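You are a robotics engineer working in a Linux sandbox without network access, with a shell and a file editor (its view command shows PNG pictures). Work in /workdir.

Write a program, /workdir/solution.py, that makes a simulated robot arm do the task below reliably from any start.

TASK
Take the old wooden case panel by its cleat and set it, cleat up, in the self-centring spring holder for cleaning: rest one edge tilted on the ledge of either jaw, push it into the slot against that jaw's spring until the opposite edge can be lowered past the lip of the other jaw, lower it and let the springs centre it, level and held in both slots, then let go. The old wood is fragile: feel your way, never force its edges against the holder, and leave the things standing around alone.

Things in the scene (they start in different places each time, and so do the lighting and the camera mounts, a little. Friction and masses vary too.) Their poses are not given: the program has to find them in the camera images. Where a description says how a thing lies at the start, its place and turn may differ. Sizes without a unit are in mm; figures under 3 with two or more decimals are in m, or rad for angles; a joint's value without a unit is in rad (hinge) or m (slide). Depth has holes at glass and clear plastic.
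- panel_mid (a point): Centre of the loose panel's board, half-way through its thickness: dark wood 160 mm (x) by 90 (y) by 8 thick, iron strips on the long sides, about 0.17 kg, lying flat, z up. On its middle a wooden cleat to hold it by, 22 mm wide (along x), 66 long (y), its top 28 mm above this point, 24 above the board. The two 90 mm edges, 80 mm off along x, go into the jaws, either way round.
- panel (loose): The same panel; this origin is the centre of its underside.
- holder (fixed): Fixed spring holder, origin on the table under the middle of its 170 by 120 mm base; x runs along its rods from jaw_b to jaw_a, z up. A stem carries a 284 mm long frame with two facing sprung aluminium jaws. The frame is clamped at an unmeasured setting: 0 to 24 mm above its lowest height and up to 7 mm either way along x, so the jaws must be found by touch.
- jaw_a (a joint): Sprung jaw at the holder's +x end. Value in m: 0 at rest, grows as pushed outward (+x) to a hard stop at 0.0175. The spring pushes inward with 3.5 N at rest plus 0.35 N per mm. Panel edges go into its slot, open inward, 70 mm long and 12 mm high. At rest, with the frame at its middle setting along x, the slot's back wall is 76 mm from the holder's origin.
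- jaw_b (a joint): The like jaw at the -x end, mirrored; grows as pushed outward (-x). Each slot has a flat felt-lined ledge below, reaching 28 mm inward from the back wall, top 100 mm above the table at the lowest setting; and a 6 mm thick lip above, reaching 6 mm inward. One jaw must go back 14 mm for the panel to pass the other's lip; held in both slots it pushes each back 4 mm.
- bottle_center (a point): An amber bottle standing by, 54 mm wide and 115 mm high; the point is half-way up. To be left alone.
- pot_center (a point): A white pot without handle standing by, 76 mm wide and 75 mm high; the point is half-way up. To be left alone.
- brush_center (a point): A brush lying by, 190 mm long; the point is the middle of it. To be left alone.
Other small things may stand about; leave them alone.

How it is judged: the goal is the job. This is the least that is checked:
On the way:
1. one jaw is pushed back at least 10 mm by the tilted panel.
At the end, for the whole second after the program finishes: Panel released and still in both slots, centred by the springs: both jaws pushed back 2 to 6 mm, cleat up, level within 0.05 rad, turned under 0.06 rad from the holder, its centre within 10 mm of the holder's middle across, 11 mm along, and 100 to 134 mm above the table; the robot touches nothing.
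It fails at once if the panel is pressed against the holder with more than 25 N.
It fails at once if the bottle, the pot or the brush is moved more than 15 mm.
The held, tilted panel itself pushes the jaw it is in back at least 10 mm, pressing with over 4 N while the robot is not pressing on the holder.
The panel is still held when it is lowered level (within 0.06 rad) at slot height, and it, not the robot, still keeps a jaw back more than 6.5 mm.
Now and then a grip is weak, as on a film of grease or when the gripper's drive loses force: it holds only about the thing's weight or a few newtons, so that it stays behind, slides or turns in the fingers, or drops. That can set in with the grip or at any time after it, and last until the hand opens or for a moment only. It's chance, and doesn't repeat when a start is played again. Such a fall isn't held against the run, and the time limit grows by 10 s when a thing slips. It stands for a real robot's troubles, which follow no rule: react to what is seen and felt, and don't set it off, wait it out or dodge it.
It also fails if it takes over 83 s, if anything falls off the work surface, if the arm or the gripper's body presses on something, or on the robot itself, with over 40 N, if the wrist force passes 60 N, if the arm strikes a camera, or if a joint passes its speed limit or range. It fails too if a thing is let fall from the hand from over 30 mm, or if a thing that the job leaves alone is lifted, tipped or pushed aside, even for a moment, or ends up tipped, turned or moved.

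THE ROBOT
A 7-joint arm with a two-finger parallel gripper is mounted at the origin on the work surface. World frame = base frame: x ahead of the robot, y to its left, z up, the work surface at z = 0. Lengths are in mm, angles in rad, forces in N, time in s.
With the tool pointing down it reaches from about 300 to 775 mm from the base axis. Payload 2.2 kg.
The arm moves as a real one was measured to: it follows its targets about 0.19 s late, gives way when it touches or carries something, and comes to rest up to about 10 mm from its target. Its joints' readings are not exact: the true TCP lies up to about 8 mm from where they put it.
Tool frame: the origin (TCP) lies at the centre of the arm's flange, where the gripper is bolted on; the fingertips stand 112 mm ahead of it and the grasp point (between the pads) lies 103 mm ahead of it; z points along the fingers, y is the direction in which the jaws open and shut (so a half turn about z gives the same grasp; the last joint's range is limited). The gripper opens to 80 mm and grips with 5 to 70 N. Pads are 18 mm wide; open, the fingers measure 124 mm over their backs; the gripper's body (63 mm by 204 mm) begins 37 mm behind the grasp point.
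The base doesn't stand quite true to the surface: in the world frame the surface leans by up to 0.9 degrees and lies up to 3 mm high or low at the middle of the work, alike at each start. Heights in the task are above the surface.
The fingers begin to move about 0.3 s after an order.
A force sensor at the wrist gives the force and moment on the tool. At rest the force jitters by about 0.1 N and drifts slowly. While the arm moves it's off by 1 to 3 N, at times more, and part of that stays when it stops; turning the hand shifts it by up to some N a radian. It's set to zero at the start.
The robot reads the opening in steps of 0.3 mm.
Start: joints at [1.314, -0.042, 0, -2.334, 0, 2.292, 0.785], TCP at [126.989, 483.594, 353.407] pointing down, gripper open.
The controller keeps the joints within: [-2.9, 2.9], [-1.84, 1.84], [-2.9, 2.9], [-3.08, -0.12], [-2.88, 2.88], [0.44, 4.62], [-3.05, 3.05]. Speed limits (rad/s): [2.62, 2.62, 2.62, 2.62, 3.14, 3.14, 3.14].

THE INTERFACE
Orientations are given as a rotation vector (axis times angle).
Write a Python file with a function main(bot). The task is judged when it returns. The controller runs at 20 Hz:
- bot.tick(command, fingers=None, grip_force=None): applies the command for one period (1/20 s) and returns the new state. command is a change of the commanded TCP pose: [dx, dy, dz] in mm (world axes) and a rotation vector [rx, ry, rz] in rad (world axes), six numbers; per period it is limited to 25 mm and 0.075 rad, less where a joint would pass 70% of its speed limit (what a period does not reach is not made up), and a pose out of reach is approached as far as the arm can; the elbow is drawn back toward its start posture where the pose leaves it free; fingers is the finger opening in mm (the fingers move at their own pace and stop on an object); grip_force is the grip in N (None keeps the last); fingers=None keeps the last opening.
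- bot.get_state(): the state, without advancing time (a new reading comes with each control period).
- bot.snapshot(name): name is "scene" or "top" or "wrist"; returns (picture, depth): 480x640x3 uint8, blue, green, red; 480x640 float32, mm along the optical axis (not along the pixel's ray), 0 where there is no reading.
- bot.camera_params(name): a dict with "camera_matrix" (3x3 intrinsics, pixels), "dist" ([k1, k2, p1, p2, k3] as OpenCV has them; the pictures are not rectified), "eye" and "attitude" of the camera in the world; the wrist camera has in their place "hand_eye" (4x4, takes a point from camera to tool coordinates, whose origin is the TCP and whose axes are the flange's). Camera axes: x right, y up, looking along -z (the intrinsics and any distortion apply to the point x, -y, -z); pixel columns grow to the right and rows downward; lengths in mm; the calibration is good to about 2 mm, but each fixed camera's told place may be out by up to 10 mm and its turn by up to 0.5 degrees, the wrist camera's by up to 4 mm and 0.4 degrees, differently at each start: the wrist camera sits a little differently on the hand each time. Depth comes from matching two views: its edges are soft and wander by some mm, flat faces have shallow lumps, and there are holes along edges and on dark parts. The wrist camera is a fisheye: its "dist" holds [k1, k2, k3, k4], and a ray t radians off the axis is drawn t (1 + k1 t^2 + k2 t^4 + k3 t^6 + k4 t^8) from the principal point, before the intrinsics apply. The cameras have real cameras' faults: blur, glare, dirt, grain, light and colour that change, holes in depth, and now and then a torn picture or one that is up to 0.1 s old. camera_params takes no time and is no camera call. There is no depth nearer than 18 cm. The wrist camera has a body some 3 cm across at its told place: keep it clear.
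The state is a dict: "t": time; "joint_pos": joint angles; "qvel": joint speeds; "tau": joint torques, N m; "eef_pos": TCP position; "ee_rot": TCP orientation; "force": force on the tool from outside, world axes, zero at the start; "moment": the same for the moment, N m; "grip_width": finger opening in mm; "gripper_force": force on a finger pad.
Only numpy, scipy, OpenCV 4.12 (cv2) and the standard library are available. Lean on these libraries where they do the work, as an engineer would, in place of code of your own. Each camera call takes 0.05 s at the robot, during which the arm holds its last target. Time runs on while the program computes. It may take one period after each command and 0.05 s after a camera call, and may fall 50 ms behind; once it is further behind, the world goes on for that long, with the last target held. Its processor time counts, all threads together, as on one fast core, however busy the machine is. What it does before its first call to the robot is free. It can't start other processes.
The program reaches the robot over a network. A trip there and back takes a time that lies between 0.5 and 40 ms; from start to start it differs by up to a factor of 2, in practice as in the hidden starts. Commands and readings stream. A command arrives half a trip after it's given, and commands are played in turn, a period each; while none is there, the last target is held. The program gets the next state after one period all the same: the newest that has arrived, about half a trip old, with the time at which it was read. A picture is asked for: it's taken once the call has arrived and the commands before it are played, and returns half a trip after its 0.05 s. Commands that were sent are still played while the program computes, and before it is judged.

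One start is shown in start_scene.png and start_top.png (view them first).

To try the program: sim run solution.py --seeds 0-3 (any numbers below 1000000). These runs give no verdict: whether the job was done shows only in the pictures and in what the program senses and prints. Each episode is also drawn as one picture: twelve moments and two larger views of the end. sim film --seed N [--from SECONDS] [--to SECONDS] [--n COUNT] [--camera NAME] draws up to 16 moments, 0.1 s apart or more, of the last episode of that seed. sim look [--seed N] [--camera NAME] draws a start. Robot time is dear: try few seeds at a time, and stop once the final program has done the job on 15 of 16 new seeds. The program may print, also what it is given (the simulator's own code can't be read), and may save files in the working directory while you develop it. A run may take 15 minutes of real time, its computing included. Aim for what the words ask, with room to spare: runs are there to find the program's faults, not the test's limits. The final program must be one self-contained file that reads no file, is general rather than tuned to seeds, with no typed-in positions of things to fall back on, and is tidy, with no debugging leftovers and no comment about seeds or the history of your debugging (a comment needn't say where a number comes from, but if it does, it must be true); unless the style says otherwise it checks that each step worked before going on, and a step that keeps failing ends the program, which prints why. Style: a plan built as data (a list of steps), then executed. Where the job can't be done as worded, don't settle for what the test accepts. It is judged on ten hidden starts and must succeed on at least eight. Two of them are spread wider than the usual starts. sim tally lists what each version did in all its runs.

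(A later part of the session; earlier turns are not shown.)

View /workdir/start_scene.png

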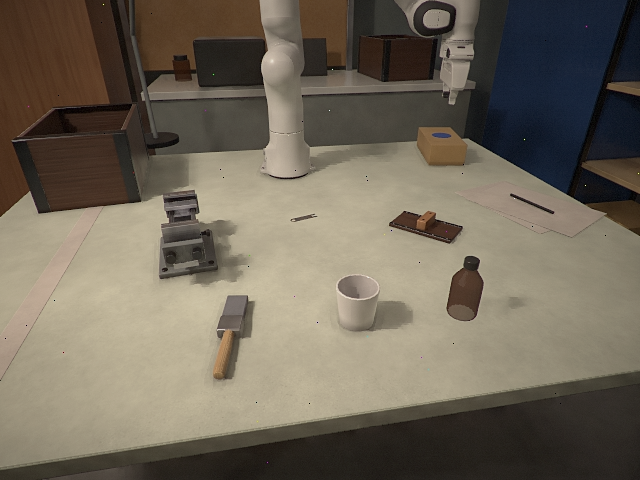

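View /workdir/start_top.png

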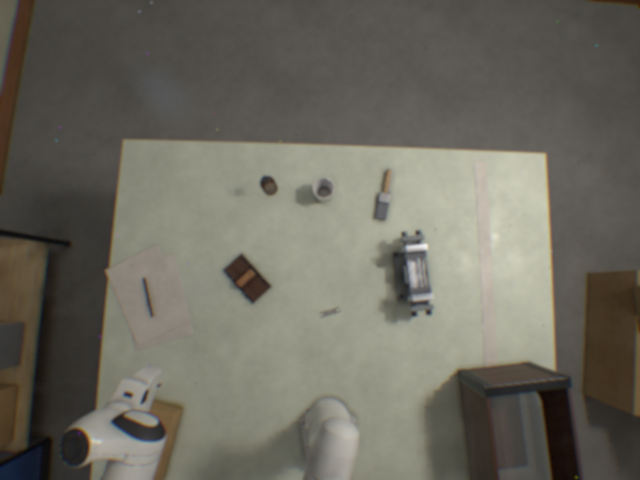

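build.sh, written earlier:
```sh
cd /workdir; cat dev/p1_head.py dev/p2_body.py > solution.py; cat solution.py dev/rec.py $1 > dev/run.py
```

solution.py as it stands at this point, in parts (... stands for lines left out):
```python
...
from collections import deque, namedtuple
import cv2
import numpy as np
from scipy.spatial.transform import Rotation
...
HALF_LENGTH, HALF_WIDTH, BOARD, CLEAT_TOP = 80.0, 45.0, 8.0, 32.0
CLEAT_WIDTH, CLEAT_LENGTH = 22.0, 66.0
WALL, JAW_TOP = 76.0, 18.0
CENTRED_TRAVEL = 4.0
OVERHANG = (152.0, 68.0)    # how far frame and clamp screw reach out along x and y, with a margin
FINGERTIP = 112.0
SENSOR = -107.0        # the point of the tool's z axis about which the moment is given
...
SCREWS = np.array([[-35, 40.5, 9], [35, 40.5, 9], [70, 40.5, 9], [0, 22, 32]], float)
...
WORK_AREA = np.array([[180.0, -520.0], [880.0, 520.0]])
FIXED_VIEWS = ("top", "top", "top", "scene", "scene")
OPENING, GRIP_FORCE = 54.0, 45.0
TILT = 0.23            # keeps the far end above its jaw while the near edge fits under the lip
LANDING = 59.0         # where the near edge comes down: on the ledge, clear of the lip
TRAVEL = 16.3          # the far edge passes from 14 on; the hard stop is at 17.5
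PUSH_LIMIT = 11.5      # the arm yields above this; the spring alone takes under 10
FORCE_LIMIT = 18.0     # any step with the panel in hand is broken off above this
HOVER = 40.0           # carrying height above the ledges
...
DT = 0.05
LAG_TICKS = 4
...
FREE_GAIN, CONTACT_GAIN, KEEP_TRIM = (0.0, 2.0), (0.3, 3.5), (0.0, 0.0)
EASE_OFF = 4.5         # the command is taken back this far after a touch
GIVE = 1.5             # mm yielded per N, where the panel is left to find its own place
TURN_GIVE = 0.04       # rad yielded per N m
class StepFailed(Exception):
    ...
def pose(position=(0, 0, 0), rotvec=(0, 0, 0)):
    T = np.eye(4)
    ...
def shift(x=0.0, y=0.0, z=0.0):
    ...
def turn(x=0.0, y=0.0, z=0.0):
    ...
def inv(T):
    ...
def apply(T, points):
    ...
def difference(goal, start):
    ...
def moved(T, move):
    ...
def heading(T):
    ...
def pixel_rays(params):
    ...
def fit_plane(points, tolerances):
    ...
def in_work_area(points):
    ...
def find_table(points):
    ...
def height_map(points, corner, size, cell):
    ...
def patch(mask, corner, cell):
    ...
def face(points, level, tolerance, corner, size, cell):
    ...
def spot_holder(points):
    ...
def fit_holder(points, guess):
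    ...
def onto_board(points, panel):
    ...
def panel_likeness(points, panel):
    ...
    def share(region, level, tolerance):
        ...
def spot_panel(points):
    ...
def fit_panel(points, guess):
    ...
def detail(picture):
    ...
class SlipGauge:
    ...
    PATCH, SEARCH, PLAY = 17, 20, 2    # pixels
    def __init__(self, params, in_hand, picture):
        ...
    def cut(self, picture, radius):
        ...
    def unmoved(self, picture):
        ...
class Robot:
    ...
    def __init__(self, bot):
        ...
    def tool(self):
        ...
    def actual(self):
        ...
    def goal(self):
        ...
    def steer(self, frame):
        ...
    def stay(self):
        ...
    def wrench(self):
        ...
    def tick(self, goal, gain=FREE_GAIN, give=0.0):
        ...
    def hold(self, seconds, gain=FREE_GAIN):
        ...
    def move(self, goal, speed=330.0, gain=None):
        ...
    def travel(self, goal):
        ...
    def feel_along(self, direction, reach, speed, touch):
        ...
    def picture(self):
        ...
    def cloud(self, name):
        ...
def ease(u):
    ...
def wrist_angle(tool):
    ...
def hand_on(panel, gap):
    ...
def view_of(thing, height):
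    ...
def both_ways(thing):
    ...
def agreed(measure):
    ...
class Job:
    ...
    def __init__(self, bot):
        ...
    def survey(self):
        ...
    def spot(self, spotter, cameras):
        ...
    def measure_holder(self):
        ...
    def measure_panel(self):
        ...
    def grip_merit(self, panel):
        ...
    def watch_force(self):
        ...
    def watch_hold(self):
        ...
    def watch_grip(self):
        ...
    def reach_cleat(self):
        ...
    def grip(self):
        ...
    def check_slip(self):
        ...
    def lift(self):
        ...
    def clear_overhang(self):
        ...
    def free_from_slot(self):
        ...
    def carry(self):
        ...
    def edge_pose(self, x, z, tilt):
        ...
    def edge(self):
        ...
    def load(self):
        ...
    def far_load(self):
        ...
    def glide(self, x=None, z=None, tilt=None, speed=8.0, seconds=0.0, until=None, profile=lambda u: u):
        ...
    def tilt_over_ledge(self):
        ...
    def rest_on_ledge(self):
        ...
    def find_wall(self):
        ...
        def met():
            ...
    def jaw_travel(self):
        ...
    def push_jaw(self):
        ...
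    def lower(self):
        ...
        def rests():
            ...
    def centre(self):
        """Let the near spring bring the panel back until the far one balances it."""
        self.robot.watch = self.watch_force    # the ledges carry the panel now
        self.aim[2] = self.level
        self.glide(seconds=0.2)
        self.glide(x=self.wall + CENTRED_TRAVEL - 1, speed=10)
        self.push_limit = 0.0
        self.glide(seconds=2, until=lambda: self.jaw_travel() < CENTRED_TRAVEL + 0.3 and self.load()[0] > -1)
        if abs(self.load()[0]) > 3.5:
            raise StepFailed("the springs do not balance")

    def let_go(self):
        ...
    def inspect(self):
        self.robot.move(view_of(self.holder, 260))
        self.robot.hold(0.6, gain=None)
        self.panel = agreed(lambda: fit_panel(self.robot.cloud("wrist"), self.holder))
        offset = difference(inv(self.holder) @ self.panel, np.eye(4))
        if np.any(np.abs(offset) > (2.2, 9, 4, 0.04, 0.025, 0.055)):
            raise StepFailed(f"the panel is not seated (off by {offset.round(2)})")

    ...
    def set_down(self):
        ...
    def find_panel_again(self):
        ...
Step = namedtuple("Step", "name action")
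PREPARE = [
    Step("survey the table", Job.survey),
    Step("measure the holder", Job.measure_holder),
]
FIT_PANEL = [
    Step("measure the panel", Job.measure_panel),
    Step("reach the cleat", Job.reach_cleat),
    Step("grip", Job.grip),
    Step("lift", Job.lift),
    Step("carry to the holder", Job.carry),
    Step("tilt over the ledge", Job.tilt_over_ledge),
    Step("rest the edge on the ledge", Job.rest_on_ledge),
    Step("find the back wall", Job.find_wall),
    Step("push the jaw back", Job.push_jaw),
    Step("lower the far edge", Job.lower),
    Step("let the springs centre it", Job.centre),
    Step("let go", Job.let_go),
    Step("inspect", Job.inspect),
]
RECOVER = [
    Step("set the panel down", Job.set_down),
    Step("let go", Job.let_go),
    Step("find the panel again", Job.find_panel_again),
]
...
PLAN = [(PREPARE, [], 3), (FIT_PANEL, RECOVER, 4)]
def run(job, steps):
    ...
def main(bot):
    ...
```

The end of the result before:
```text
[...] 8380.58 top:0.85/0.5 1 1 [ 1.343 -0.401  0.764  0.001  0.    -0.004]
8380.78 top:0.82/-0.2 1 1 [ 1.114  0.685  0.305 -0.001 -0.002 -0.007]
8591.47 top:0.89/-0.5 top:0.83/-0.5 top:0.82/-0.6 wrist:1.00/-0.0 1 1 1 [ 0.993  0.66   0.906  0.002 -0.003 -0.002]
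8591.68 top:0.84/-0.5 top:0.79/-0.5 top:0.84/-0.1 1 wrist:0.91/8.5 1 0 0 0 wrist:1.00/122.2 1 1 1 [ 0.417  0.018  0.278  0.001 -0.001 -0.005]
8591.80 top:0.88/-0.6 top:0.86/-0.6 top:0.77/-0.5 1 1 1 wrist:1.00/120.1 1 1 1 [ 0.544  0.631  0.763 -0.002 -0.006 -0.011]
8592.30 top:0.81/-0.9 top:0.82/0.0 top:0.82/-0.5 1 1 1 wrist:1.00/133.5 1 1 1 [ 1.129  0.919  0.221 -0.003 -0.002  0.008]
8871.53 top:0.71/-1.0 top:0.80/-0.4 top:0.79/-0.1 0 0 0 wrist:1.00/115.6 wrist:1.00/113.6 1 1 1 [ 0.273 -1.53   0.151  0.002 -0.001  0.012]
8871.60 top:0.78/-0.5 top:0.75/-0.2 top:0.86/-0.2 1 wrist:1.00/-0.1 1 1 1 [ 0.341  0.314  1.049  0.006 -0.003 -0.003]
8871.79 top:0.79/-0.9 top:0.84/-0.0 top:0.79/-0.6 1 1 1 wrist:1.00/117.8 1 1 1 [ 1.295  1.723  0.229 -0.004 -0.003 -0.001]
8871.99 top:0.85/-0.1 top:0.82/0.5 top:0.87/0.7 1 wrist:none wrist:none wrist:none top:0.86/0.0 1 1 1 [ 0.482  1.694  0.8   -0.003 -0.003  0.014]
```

```bash
cd /workdir; sed -i 's/CENTRED_TRAVEL - 1, speed=10/CENTRED_TRAVEL - 1.5, speed=10/; s/< CENTRED_TRAVEL + 0.3 and/< CENTRED_TRAVEL and/; s/(2.2, 9, 4, 0.04, 0.025, 0.055)/(2.5, 9, 4, 0.04, 0.025, 0.055)/' dev/p2_body.py; sh dev/build.sh dev/fault.py; sed -n '1,60p;245,800p' solution.py; awk 'length>120{print FILENAME": "FNR}' solution.py
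```

```bash
cd /workdir; rm -f dev/lock_*; echo "slide:carry:2 drop:carry:52 drop:tilt_over_ledge:10 drop:carry:58" > dev/kinds; sim run dev/run.py --seeds 15-18
```

```text
"""Set the case panel, cleat up, into the self-centring spring holder.

The cameras give the places of panel and holder; ledge, back wall and spring
travel are then found by touch. Lengths are in mm, angles in rad, forces in N.
Poses are 4x4 matrices in the world frame.

Panel frame: origin under the middle of the board, x along it, z out of the cleat.
Holder frame: origin midway between the jaws at ledge height, x toward the jaw
that is pushed back (the "near" jaw), z up.
"""
from collections import deque, namedtuple

import cv2
import numpy as np
from scipy.spatial.transform import Rotation

cv2.setNumThreads(1)

# Panel, holder and hand.
HALF_LENGTH, HALF_WIDTH, BOARD, CLEAT_TOP = 80.0, 45.0, 8.0, 32.0
CLEAT_WIDTH, CLEAT_LENGTH = 22.0, 66.0
WALL, JAW_TOP = 76.0, 18.0
CENTRED_TRAVEL = 4.0
OVERHANG = (152.0, 68.0)    # how far frame and clamp screw reach out along x and y, with a margin
FINGERTIP = 112.0
SENSOR = -107.0        # the point of the tool's z axis about which the moment is given
# Screw heads on the wrist camera's side of the panel, in the panel frame.
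SCREWS = np.array([[-35, 40.5, 9], [35, 40.5, 9], [70, 40.5, 9], [0, 22, 32]], float)

# The job.
WORK_AREA = np.array([[180.0, -520.0], [880.0, 520.0]])
FIXED_VIEWS = ("top", "top", "top", "scene", "scene")
OPENING, GRIP_FORCE = 54.0, 45.0
TILT = 0.23            # keeps the far end above its jaw while the near edge fits under the lip
LANDING = 59.0         # where the near edge comes down: on the ledge, clear of the lip
TRAVEL = 16.3          # the far edge passes from 14 on; the hard stop is at 17.5
PUSH_LIMIT = 11.5      # the arm yields above this; the spring alone takes under 10
FORCE_LIMIT = 18.0     # any step with the panel in hand is broken off above this
HOVER = 40.0           # carrying height above the ledges

# The arm's outer loop.
DT = 0.05
LAG_TICKS = 4
# Gains: proportional, and integral per second.
FREE_GAIN, CONTACT_GAIN, KEEP_TRIM = (0.0, 2.0), (0.3, 3.5), (0.0, 0.0)
EASE_OFF = 4.5         # the command is taken back this far after a touch
GIVE = 1.5             # mm yielded per N, where the panel is left to find its own place
TURN_GIVE = 0.04       # rad yielded per N m


class StepFailed(Exception):
    """A step's check did not hold."""


# ---------------------------------------------------------------- geometry

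def pose(position=(0, 0, 0), rotvec=(0, 0, 0)):
    T = np.eye(4)
    T[:3, :3] = Rotation.from_rotvec(rotvec).as_matrix()
    T[:3, 3] = position
    return best


def fit_panel(points, guess):
    """Pose of the panel from a close view of its board and cleat."""
    panel = guess
    points = points[np.linalg.norm(points[:, :2] - guess[:2, 3], axis=1) < 120]
    for _ in range(2):
        panel = onto_board(points, panel)
        centre, angle, length, width = face(apply(inv(panel), points), CLEAT_TOP, 4.0, (-35, -55), (70, 110), 1.0)
        panel = panel @ pose((*centre, 0), (0, 0, angle % np.pi - np.pi / 2))
    if abs(length - CLEAT_LENGTH) > 8 or abs(width - CLEAT_WIDTH) > 6 or panel_likeness(points, panel) < 0.6:
        raise StepFailed("the panel does not look as it should")
    return panel


def detail(picture):
    """The picture's fine contrast, free of hot pixels and of broad shadows."""
    grey = np.log(cv2.medianBlur(cv2.cvtColor(picture, cv2.COLOR_BGR2GRAY), 3).astype(np.float32) + 15)
    return cv2.GaussianBlur(grey, (0, 0), 1.5) - cv2.GaussianBlur(grey, (0, 0), 7)


class SlipGauge:
    """Tells from the wrist picture whether the panel still sits between the pads as it was gripped."""

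    PATCH, SEARCH, PLAY = 17, 20, 2    # pixels

    def __init__(self, params, in_hand, picture):
        screws = apply(inv(params["hand_eye"]) @ in_hand, SCREWS) * (1, -1, -1)
        self.pixels = cv2.fisheye.projectPoints(screws[None], np.zeros(3), np.zeros(3),
                                                params["camera_matrix"], params["dist"])[0][0]
        self.templates = self.cut(picture, self.PATCH)

    def cut(self, picture, radius):
        fine = detail(picture)
        return [cv2.getRectSubPix(fine, (2 * radius + 1,) * 2, tuple(pixel)) for pixel in self.pixels]

    def unmoved(self, picture):
        """Whether at least two screw heads are where they were; glare may hide the others."""
        middle = slice(self.SEARCH - self.PLAY, self.SEARCH + self.PLAY + 1)
        matches = [cv2.matchTemplate(window, template, cv2.TM_CCOEFF_NORMED)
                   for window, template in zip(self.cut(picture, self.PATCH + self.SEARCH), self.templates)]
        return sum(match[middle, middle].max() > max(0.5, match.max() - 0.03) for match in matches) >= 2


# ---------------------------------------------------------------- robot

class Robot:
    """Steers a frame fixed to the hand, with an outer loop against the arm's sag and friction."""

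    def __init__(self, bot):
        self.bot = bot
        self.cameras = {name: bot.camera_params(name) for name in ("top", "scene", "wrist")}
        self.rays = {name: pixel_rays(params) for name, params in self.cameras.items()}
        self.state = bot.get_state()
        self.commanded = self.tool
        self.frame = np.eye(4)
        self.goals = deque([self.tool] * LAG_TICKS, maxlen=LAG_TICKS)
        self.trim = np.zeros(6)
        self.fingers = None
        self.watch = None

    @property
    def tool(self):
        return pose(self.state["eef_pos"], self.state["ee_rot"])

    @property
    def actual(self):
        return self.tool @ self.frame

    @property
    def goal(self):
        return self.goals[-1]

    def steer(self, frame):
        """Make another frame, given in tool coordinates, the steered one. The hand's goal stays."""
        change = inv(self.frame) @ frame
        self.frame = frame
        self.goals.extend([goal @ change for goal in self.goals])
        self.trim = difference(self.commanded @ frame, self.goal)

    def stay(self):
        """Take the present pose as the goal, without a jump in the command."""
        self.goals.extend([self.actual] * LAG_TICKS)
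        self.trim = difference(self.commanded @ self.frame, self.goal)

    def wrench(self):
        """Force, and moment about the steered frame's origin, in world axes."""
        lever = (apply(self.tool, np.array([0, 0, SENSOR])) - self.actual[:3, 3]) / 1000
        return np.r_[self.state["force"], self.state["moment"] + np.cross(lever, self.state["force"])]

    def tick(self, goal, gain=FREE_GAIN, give=0.0):
        """One period toward the goal; open loop without a gain. give joins the error, to yield to a contact."""
        if gain:
            error = difference(self.goals[0], self.actual) + give
            limit = np.repeat((40.0, 0.15), 3)
            self.trim = np.clip(self.trim + gain[1] * DT * error, -limit, limit)
            correction = self.trim + gain[0] * error
        else:
            self.trim *= 0.9
            correction = self.trim
        self.goals.append(goal)
        move = difference(moved(goal, correction) @ inv(self.frame), self.commanded)
        move[:3] *= min(1.0, 24.0 / max(np.linalg.norm(move[:3]), 1e-9))
        move[3:] *= min(1.0, 0.07 / max(np.linalg.norm(move[3:]), 1e-9))
        self.commanded = moved(self.commanded, move)
        self.state = self.bot.tick(move, fingers=self.fingers, grip_force=GRIP_FORCE)
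        if self.watch:
            self.watch()

    def hold(self, seconds, gain=FREE_GAIN):
        """Keep the goal; returns the mean wrench over the last quarter second."""
        readings = []
        for _ in range(round(seconds / DT)):
            self.tick(self.goal, gain)
            readings.append(self.wrench())
        return np.mean(readings[-5:], axis=0)

    def move(self, goal, speed=330.0, gain=None):
        """A smooth move through free space, bowed outward where it would pass close to the base."""
        start = self.goal
        path = difference(goal, start)
        seconds = 1.5 * max(np.linalg.norm(path[:3]) / speed, np.linalg.norm(path[3:]) / 1.2, 0.6)
        least_radius = min(380.0, np.hypot(*start[:2, 3]), np.hypot(*goal[:2, 3]))
        for u in np.linspace(0, 1, round(seconds / DT) + 1)[1:]:
            way = moved(start, path * ease(u))
            way[:2, 3] *= max(1.0, least_radius / np.hypot(*way[:2, 3]))
            self.tick(way, gain)

    def travel(self, goal):
        """A move of any turn about the vertical, taken the way round that the last joint allows."""
        start = self.goal
        change = wrist_angle(goal @ inv(self.frame)) - wrist_angle(start @ inv(self.frame))
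        if abs(change) > 2.4:
            self.move(moved(start, np.r_[(goal - start)[:3, 3] / 2, 0, 0, -change / 2]))
        self.move(goal)

    def feel_along(self, direction, reach, speed, touch):
        """Creep until something pushes back, and ease off there; whether it did within the reach."""
        zero = self.hold(0.25)[:3]
        for _ in range(round(reach / speed / DT)):
            self.tick(shift(*direction * speed * DT) @ self.goal)
            if (zero - self.state["force"]) @ direction > touch:
                self.stay()
                self.trim[:3] -= direction * EASE_OFF
                return True
        return False

    def picture(self):
        return self.bot.snapshot("wrist")[0]

    def cloud(self, name):
        """What a camera sees of the work area, as points in the world."""
        depth = self.bot.snapshot(name)[1]
        self.state = self.bot.get_state()
        params = self.cameras[name]
        camera = self.tool @ params["hand_eye"] if name == "wrist" else pose(params["eye"], params["attitude"])
        return in_work_area(apply(camera, self.rays[name][depth > 0] * depth[depth > 0, None]))


def ease(u):
    """From 0 to 1 with a gentle start and stop; the peak rate is 1.5 times the mean."""
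    return u * u * (3 - 2 * u)


def wrist_angle(tool):
    """About where the last joint stands with the tool pointing down in this pose."""
    return (np.pi / 4 + np.arctan2(tool[1, 3], tool[0, 3]) - heading(tool) + np.pi) % (2 * np.pi) - np.pi


def hand_on(panel, gap):
    """The tool astride the cleat, its fingertips this far above the board, its camera on the +y side."""
    return panel @ shift(z=BOARD + gap + FINGERTIP) @ turn(z=np.pi / 2) @ turn(x=np.pi)


def view_of(thing, height):
    """The tool upright over a panel or the holder, turned as for taking the cleat."""
    return pose(thing[:3, 3] + (0, 0, height), (0, 0, heading(thing) + np.pi / 2)) @ turn(x=np.pi)


def both_ways(thing):
    return thing, thing @ turn(z=np.pi)


def agreed(measure):
    """A pose that two pictures agree on, so that a torn or stale one does no harm."""
    seen, failure = [], StepFailed("the pictures disagree")
    for _ in range(5):
        try:
            new = measure()
        except StepFailed as error:
            failure = error
            continue
        for old in seen:
            gap = difference(new, old)
            if np.linalg.norm(gap[:3]) < 2.0 and np.linalg.norm(gap[3:]) < 0.03:
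                return moved(old, gap / 2)
        seen.append(new)
    raise failure


# ---------------------------------------------------------------- the job

class Job:
    """The steps of the plan, and what they find out."""

    def __init__(self, bot):
        self.robot = Robot(bot)
        self.home = self.robot.tool
        self.holder = self.panel = self.surroundings = None
        self.gauge = self.held_width = None
        self.weak_ticks = 0
        self.aim = np.zeros(3)             # the near edge's x and z, and the tilt
        self.zeros = None                  # wrench hanging free, level and tilted
        self.push_limit = PUSH_LIMIT       # the force along the rods beyond which the arm yields
        self.over_holder = False
        self.wall, self.level = WALL, 0.0  # the wall's x and the tilt at rest: as seen, until they are felt

    # Looking.

    def survey(self):
        holder = self.spot(spot_holder, FIXED_VIEWS)
        self.holder = min(both_ways(holder), key=lambda way: abs(wrist_angle(view_of(way, 0))))
        self.panel = self.spot(spot_panel, FIXED_VIEWS)

    def spot(self, spotter, cameras):
        """A rough pose from the first of these pictures that shows the thing."""
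        for camera in cameras:
            self.surroundings = self.robot.cloud(camera)
            try:
                return spotter(self.surroundings)
            except StepFailed as error:
                failure = error
        raise failure

    def measure_holder(self):
        self.robot.fingers = OPENING
        self.robot.travel(view_of(self.holder, 260))
        self.robot.hold(0.6, gain=None)
        self.holder = agreed(lambda: fit_holder(self.robot.cloud("wrist"), self.holder))

    def measure_panel(self):
        self.panel = max(both_ways(self.panel), key=self.grip_merit)
        self.robot.travel(view_of(self.panel, 300))
        self.robot.hold(0.6, gain=None)
        self.panel = agreed(lambda: fit_panel(self.robot.cloud("wrist"), self.panel))
        if self.panel[2, 2] < np.cos(0.6):
            raise StepFailed("the panel lies too steeply to be taken by its cleat")

    def grip_merit(self, panel):
        """Ranks the two ways round: the last joint's range, room for the camera, then the smaller turn."""
        tool = hand_on(panel, 0)
        camera = (tool @ self.robot.cameras["wrist"]["hand_eye"])[:3, 3]
        tall = self.surroundings[self.surroundings[:, 2] > camera[2] - 30]
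        room = np.linalg.norm(tall[:, :2] - camera[:2], axis=1).min(initial=60.0)
        angle = wrist_angle(tool)
        return abs(angle) < 2.7, room, -abs(angle - wrist_angle(view_of(self.holder, 0)))

    # Taking the panel.

    def watch_force(self):
        if np.linalg.norm(self.robot.state["force"]) > FORCE_LIMIT:
            raise StepFailed("the hand has met something hard")

    def watch_hold(self):
        self.watch_force()
        if abs(self.robot.state["grip_width"] - self.held_width) > 1.5:
            raise StepFailed("the cleat no longer sits between the pads")

    def watch_grip(self):
        self.watch_hold()
        self.weak_ticks = self.weak_ticks + 1 if self.robot.state["gripper_force"] < GRIP_FORCE / 3 else 0
        if self.weak_ticks > 5:
            raise StepFailed("the grip has lost its force")

    def reach_cleat(self):
        """Down astride the cleat until the fingertips feel the board, which gives its true height."""
        robot, normal = self.robot, self.panel[:3, 2]
        robot.watch = self.watch_force
        robot.move(hand_on(self.panel, 42), speed=220)
        robot.move(hand_on(self.panel, 8), speed=45, gain=FREE_GAIN)
        if not robot.feel_along(-normal, 22, 8, 1.5):
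            raise StepFailed("the fingertips did not find the board")
        height = (inv(hand_on(self.panel, 0)) @ robot.tool)[2, 3]
        if abs(height) > 9:
            raise StepFailed("the fingertips met something other than the board")
        self.panel = self.panel @ shift(z=-height)
        if self.gauge is None:
            # The panel lies firmly on the table, so the difference is the wrist camera's error.
            camera = robot.cameras["wrist"]
            camera["hand_eye"] = shift(z=height) @ camera["hand_eye"]
            self.holder = self.holder @ shift(z=-height)
        robot.move(hand_on(self.panel, 1.5), gain=FREE_GAIN)

    def grip(self):
        robot = self.robot
        robot.fingers = 0.0
        for _ in range(30):
            robot.tick(robot.goal)
            if robot.state["grip_width"] < CLEAT_WIDTH + 1.5:
                break
        robot.hold(0.15)
        if abs(robot.state["grip_width"] - CLEAT_WIDTH) > 2:
            raise StepFailed("the fingers did not close on the cleat")
        # The pads centre and square the cleat; only its place in their plane is as it was seen.
        nominal = inv(hand_on(np.eye(4), 0))
        offset = difference(inv(nominal) @ inv(robot.tool) @ self.panel, np.eye(4))
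        in_hand = nominal @ pose((0, offset[1], offset[2]), (offset[3], 0, 0))
        self.held_width, self.weak_ticks = robot.state["grip_width"], 0
        self.gauge = SlipGauge(robot.cameras["wrist"], in_hand, robot.picture())
        robot.steer(in_hand @ shift(HALF_LENGTH))
        robot.watch = self.watch_grip

    def check_slip(self):
        if not any(self.gauge.unmoved(self.robot.picture()) for _ in range(3)):
            raise StepFailed("the panel has moved in the fingers")

    def lift(self):
        robot = self.robot
        self.free_from_slot()
        robot.move(shift(z=22) @ robot.goal, speed=50, gain=FREE_GAIN)
        self.check_slip()
        self.clear_overhang()

    def clear_overhang(self):
        """A panel retaken at the holder's foot is drawn out from under the frame before it rises."""
        panel = inv(self.holder) @ self.robot.goal @ shift(-HALF_LENGTH)
        if panel[2, 3] > -35:
            return
        grid = np.mgrid[-HALF_LENGTH:HALF_LENGTH:33j, -HALF_WIDTH:HALF_WIDTH:19j, 0:1].reshape(3, -1).T
        side = np.where(panel[:2, 3] < 0, -1, 1)
        depths = OVERHANG - apply(panel, grid)[:, :2] * side
        depths = depths[np.all(depths > 0, axis=1)]
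        if len(depths):
            axis = depths.max(axis=0).argmin()
            outward = self.holder[:3, axis] * side[axis] * depths[:, axis].max()
            self.robot.move(shift(*outward) @ self.robot.goal, speed=50, gain=FREE_GAIN)
            self.robot.hold(0.3)

    def free_from_slot(self):
        """A panel retaken in the holder may have an edge under a lip, or both: draw it out first."""
        robot = self.robot
        if self.zeros and np.all(np.abs(self.edge() - (HALF_LENGTH, 0, 0)) < (6, 4, 0.04)):
            self.aim, self.push_limit = self.edge(), PUSH_LIMIT
            self.glide(x=self.wall + TRAVEL, seconds=1.0)
            self.glide(tilt=0.17, speed=16, seconds=0.3)
        panel = robot.actual @ shift(-HALF_LENGTH)
        for end in (1, -1):
            x, y, z = apply(inv(self.holder) @ panel, np.array([end * HALF_LENGTH, 0, 0]))
            if 62 < abs(x) < 100 and abs(y) < 50 and abs(z) < 9:
                outward = panel[:3, 0] * -end * (abs(x) - 58) + (0, 0, 1.5)
                robot.move(shift(*outward) @ robot.goal, speed=25, gain=FREE_GAIN)
                robot.hold(0.3)
                return

    def carry(self):
        robot = self.robot
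        robot.watch = self.watch_hold
        hover = self.edge_pose(LANDING, HOVER, 0)
        robot.move(shift(z=max(hover[2, 3] + 10 - robot.goal[2, 3], 25)) @ robot.goal, speed=220, gain=KEEP_TRIM)
        # Turn about the hand, not about the edge.
        edge = robot.frame
        robot.steer(edge @ shift(-HALF_LENGTH))
        robot.travel(shift(z=10) @ hover @ shift(-HALF_LENGTH))
        robot.steer(edge)
        robot.move(hover, gain=FREE_GAIN)
        self.zeros = [robot.hold(0.3)] * 2
        self.over_holder = True

    # Working in the holder. The aim's x is that of the near edge's upper corner, which meets the wall.

    def edge_pose(self, x, z, tilt):
        return self.holder @ shift(x - BOARD * np.sin(tilt), 0, z) @ turn(y=tilt)

    def edge(self):
        """Where the near edge is: x, z and tilt."""
        local = inv(self.holder) @ self.robot.actual
        tilt = -np.arcsin(local[2, 0])
        return np.array([local[0, 3] + BOARD * np.sin(tilt), local[2, 3], tilt])

    def load(self):
        """The holder's force on the panel and its moment about the near edge, in holder axes."""
        level, tilted = self.zeros
        wrench = self.robot.wrench() - level - (tilted - level) * self.edge()[2] / TILT
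        return (wrench.reshape(2, 3) @ self.holder[:3, :3]).ravel()

    def far_load(self):
        """The force that holds up the far edge."""
        load = self.load()
        return (load[4] - load[0] * BOARD / 2000) / (2 * HALF_LENGTH / 1000)

    def glide(self, x=None, z=None, tilt=None, speed=8.0, seconds=0.0, until=None, profile=lambda u: u):
        """Move the aim steadily, yielding to the holder, then stay; whether until() came true first."""
        start = self.aim
        goal = np.array([old if new is None else new for old, new in zip(start, (x, z, tilt))])
        ticks = max(np.abs((goal - start) * (1, 1, 2 * HALF_LENGTH)).max() / speed / DT, 1)
        for tick in range(1, int(ticks + seconds / DT) + 2):
            self.aim = start + (goal - start) * profile(min(tick / ticks, 1))
            load = self.load()
            give = load * np.repeat((GIVE, TURN_GIVE), 3)
            give[0] = GIVE * (load[0] - np.clip(load[0], -self.push_limit, self.push_limit))
            give = (give.reshape(2, 3) @ self.holder[:3, :3].T).ravel()
            self.robot.tick(self.edge_pose(*self.aim), CONTACT_GAIN, give)
            if until and until():
                return True
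        return False

    def tilt_over_ledge(self):
        robot = self.robot
        robot.watch = self.watch_grip
        self.check_slip()
        robot.move(self.edge_pose(LANDING, 8, TILT), speed=30, gain=FREE_GAIN)
        self.zeros[1] = robot.hold(0.5)
        self.aim, self.push_limit = np.array([LANDING, 8, TILT]), PUSH_LIMIT

    def rest_on_ledge(self):
        if not self.glide(z=-10, until=lambda: self.load()[2] > 1.3):
            raise StepFailed("the edge did not find the ledge")
        ledge = self.edge()[1]
        self.aim[1] = ledge - GIVE    # a light touch is kept from here on
        self.glide(seconds=0.2)
        self.check_slip()
        if abs(ledge) > 6:
            raise StepFailed("the edge came down on something other than the ledge")

    def find_wall(self):
        """Slide into the slot: the edge stands still at the wall while the force climbs to the preload."""
        def met():
            load = self.load()
            return self.edge()[0] > WALL - 9 and -load[0] > 2.4 + 0.3 * max(load[2], 0)

        if not self.glide(x=WALL + 14, speed=10, until=met):
            raise StepFailed("the edge did not find the back wall")
        self.wall = self.edge()[0]
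        if abs(self.wall - WALL) > 7:
            raise StepFailed("the back wall was not where the jaw was seen")

    def jaw_travel(self):
        return self.edge()[0] - self.wall

    def push_jaw(self):
        """Push to just short of the full travel, as the edge creeps on when the lowering begins."""
        self.glide(x=self.wall + TRAVEL - 0.5, seconds=1.5,
                   until=lambda: self.jaw_travel() > TRAVEL - 2 or -self.load()[0] > PUSH_LIMIT)
        self.glide(x=self.wall + TRAVEL - 1.5, speed=30, seconds=0.2)
        if self.jaw_travel() < 11 or -self.load()[0] < 6:
            raise StepFailed("the jaw did not go back as its spring should let it")

    def lower(self):
        """Turn about the near edge until the far edge rests; if on the lip, lift it, push on and try again."""
        def rests():
            return self.far_load() > 1.5

        self.glide(tilt=TILT - 0.05, profile=np.square)
        self.glide(x=self.wall + TRAVEL, tilt=TILT - 0.08, speed=14)
        for _ in range(3):
            if not (self.glide(tilt=0.03, speed=14, until=rests)
                    or self.glide(tilt=-0.05, seconds=0.5, until=rests)):
                raise StepFailed("the far edge did not find its ledge")
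            self.level = self.edge()[2]
            if abs(self.level) < 0.035:
                return
            self.glide(tilt=self.level + 0.03, speed=25, seconds=0.2)
            self.glide(x=self.aim[0] + 2, seconds=0.5)
        raise StepFailed("the far edge does not pass the lip")

    def centre(self):
        """Let the near spring bring the panel back until the far one balances it."""
        self.robot.watch = self.watch_force    # the ledges carry the panel now
        self.aim[2] = self.level
        self.glide(seconds=0.2)
        self.glide(x=self.wall + CENTRED_TRAVEL - 1.5, speed=10)
        self.push_limit = 0.0
        self.glide(seconds=2, until=lambda: self.jaw_travel() < CENTRED_TRAVEL and self.load()[0] > -1)
        if abs(self.load()[0]) > 3.5:
            raise StepFailed("the springs do not balance")

    def let_go(self):
        """Open the hand and draw it straight off the cleat."""
        robot = self.robot
        robot.watch, self.held_width = None, None
        robot.steer(np.eye(4))
        robot.stay()
        robot.fingers = OPENING
        for _ in range(40):
            robot.tick(robot.goal)
            if robot.state["grip_width"] > OPENING - 8:
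                break
        else:
            raise StepFailed("the fingers do not open")
        robot.move(robot.goal @ shift(z=-35), speed=90, gain=FREE_GAIN)

    def inspect(self):
        self.robot.move(view_of(self.holder, 260))
        self.robot.hold(0.6, gain=None)
        self.panel = agreed(lambda: fit_panel(self.robot.cloud("wrist"), self.holder))
        offset = difference(inv(self.holder) @ self.panel, np.eye(4))
        if np.any(np.abs(offset) > (2.5, 9, 4, 0.04, 0.025, 0.055)):
            raise StepFailed(f"the panel is not seated (off by {offset.round(2)})")

    # Recovering.

    def set_down(self):
        """Bring a panel that is still in the fingers to rest, in the holder or where it was taken."""
        robot = self.robot
        robot.watch = None
        if self.held_width is None:
            return
        robot.hold(0.3, gain=KEEP_TRIM)
        if robot.state["grip_width"] < CLEAT_WIDTH - 6:
            robot.hold(0.3, gain=None)
            return
        if not self.over_holder:
            robot.stay()
            height = (robot.actual @ shift(-HALF_LENGTH) - self.panel)[2, 3]
            robot.feel_along(np.array([0, 0, -1.0]), height + 5, 20, 2.5)
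            return
        self.aim, self.push_limit = self.edge(), PUSH_LIMIT
        if self.aim[1] > JAW_TOP + 12:
            self.glide(tilt=TILT, speed=60)
        if self.aim[2] < 0.1:
            self.glide(x=self.wall + CENTRED_TRAVEL, speed=15, seconds=0.3)
            return
        self.glide(x=min(self.aim[0], WALL - 10), speed=20, seconds=0.2)
        self.glide(z=-6, speed=15, until=lambda: self.load()[2] > 1.5)
        self.glide(tilt=0.12, speed=20, until=lambda: self.far_load() > 1.0)

    def find_panel_again(self):
        """Look from above the hand's place, or else with the arm out of the fixed cameras' way."""
        robot = self.robot
        self.over_holder = False
        robot.move(pose((*robot.tool[:2, 3], self.holder[2, 3] + 270), (0, 0, heading(robot.tool))) @ turn(x=np.pi))
        robot.hold(0.4, gain=None)
        try:
            self.panel = self.spot(spot_panel, ("wrist", "wrist", "top", "scene"))
        except StepFailed:
            robot.travel(self.home)
            robot.hold(0.4, gain=None)
            self.panel = self.spot(spot_panel, FIXED_VIEWS)


Step = namedtuple("Step", "name action")

PREPARE = [
    Step("survey the table", Job.survey),
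    Step("measure the holder", Job.measure_holder),
]
FIT_PANEL = [
    Step("measure the panel", Job.measure_panel),
    Step("reach the cleat", Job.reach_cleat),
    Step("grip", Job.grip),
    Step("lift", Job.lift),
    Step("carry to the holder", Job.carry),
    Step("tilt over the ledge", Job.tilt_over_ledge),
    Step("rest the edge on the ledge", Job.rest_on_ledge),
    Step("find the back wall", Job.find_wall),
solution.py: 227
```

```text
seed 15: ran (52.1 s, 1.11 s of it while the program computed)
  peaks (forces smoothed over 0.04 s; joint_speed as a share of its limit): {'wrist_N': 11.86, 'joint_speed': 0.23}
  printed:
     12.5 grip [ 0.    -1.141 -0.069 -0.001  0.     0.   ]
    FAULT slide:carry:2 13.5917
    15.9 s: 'carry to the holder' failed: the cleat no longer sits between the pads
     26.9 grip [ 0.    -0.629 -0.192 -0.001 -0.    -0.   ]
     37.0 rest_on_ledge -0.175
     39.7 find_wall 79.582
     41.6 push_jaw [14.735  0.147  0.236] [-8.571  0.536  1.357 -0.064  0.013 -0.075]
     45.3 lower [16.33   0.393 -0.005] [-9.064  0.272  2.447  0.014  0.348 -0.03 ]
     47.4 centre [ 3.87   0.236 -0.002] [ 0.253  0.738  0.81  -0.025  0.126 -0.019]
     50.6 inspect [ 0.563 -0.949  0.222  0.001 -0.002  0.002]
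    Done at 50.6 s: the panel sits centred in both slots.
    saved /workdir/data/r_1799219164.13.pkl
seed 16: ran (56.28 s, 0.97 s of it while the program computed)
  peaks (forces smoothed over 0.04 s; joint_speed as a share of its limit): {'wrist_N': 12.79, 'joint_speed': 0.26}
  printed:
     13.8 grip [ 0.     0.186 -0.069  0.001  0.     0.   ]
    FAULT drop:tilt_over_ledge:10 20.3083
    21.2 s: 'tilt over the ledge' failed: the cleat no longer sits between the pads
     32.0 grip [ 0.    -0.075 -0.195  0.001 -0.     0.   ]
     41.5 rest_on_ledge 0.548
     43.8 find_wall 76.114
     45.6 push_jaw [15.003  0.918  0.231] [-8.648 -0.551  1.685 -0.011 -0.021 -0.11 ]
     49.3 lower [16.269  1.284 -0.005] [-8.869 -0.557  1.769  0.01   0.329 -0.125]
     51.5 centre [ 3.952  1.808 -0.008] [ 0.679 -0.787  0.728  0.029  0.231 -0.082]
     54.9 inspect [ 0.074  0.147  0.918 -0.004 -0.005 -0.003]
    Done at 54.9 s: the panel sits centred in both slots.
    saved /workdir/data/r_1799219164.41.pkl
seed 17: ran (52.1 s, 0.67 s of it while the program computed)
  peaks (forces smoothed over 0.04 s; joint_speed as a share of its limit): {'wrist_N': 16.6, 'joint_speed': 0.25}
  printed:
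     12.2 grip [ 0.    -1.279 -0.086 -0.001  0.     0.   ]
    FAULT drop:carry:52 15.85
    16.7 s: 'carry to the holder' failed: the cleat no longer sits between the pads
     27.7 grip [ 0.    -0.058 -2.342 -0.002  0.     0.   ]
     36.0 rest_on_ledge -0.057
     38.2 find_wall 76.024
     40.1 push_jaw [15.015  0.153  0.233] [-8.91  -0.123  1.55  -0.076 -0.077 -0.063]
     43.7 lower [16.174  0.313 -0.003] [-9.87   0.261  3.85  -0.026  0.23  -0.076]
     47.5 centre [ 4.079  0.42  -0.005] [ 0.569  0.48   1.042 -0.031  0.133 -0.042]
     50.7 inspect [ 0.621  0.546  0.21  -0.004 -0.003 -0.006]
    Done at 50.7 s: the panel sits centred in both slots.
    saved /workdir/data/r_1799219164.24.pkl
seed 18: ran (41.48 s, 1.99 s of it while the program computed)
  peaks (forces smoothed over 0.04 s; joint_speed as a share of its limit): {'wrist_N': 2.76, 'joint_speed': 0.37}
  printed:
     13.8 grip [ 0.     0.638 -0.02   0.001 -0.    -0.   ]
    FAULT drop:carry:58 17.6917
    18.5 s: 'carry to the holder' failed: the cleat no longer sits between the pads
    25.4 s: 'measure the panel' failed: the panel does not look as it should
    32.8 s: 'measure the panel' failed: the panel does not look as it should
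    37.4 s: 'measure the panel' failed: the panel does not look as it should
    Stopped: 4 tries have failed.
    saved /workdir/data/r_1799219164.47.pkl
seed 15 drawn, picture: /workdir/pics/film_29_15.png
seed 16 drawn, picture: /workdir/pics/film_29_16.png
seed 17 drawn, picture: /workdir/pics/film_29_17.png
seed 18 drawn, picture: /workdir/pics/film_29_18.png
4 run
```

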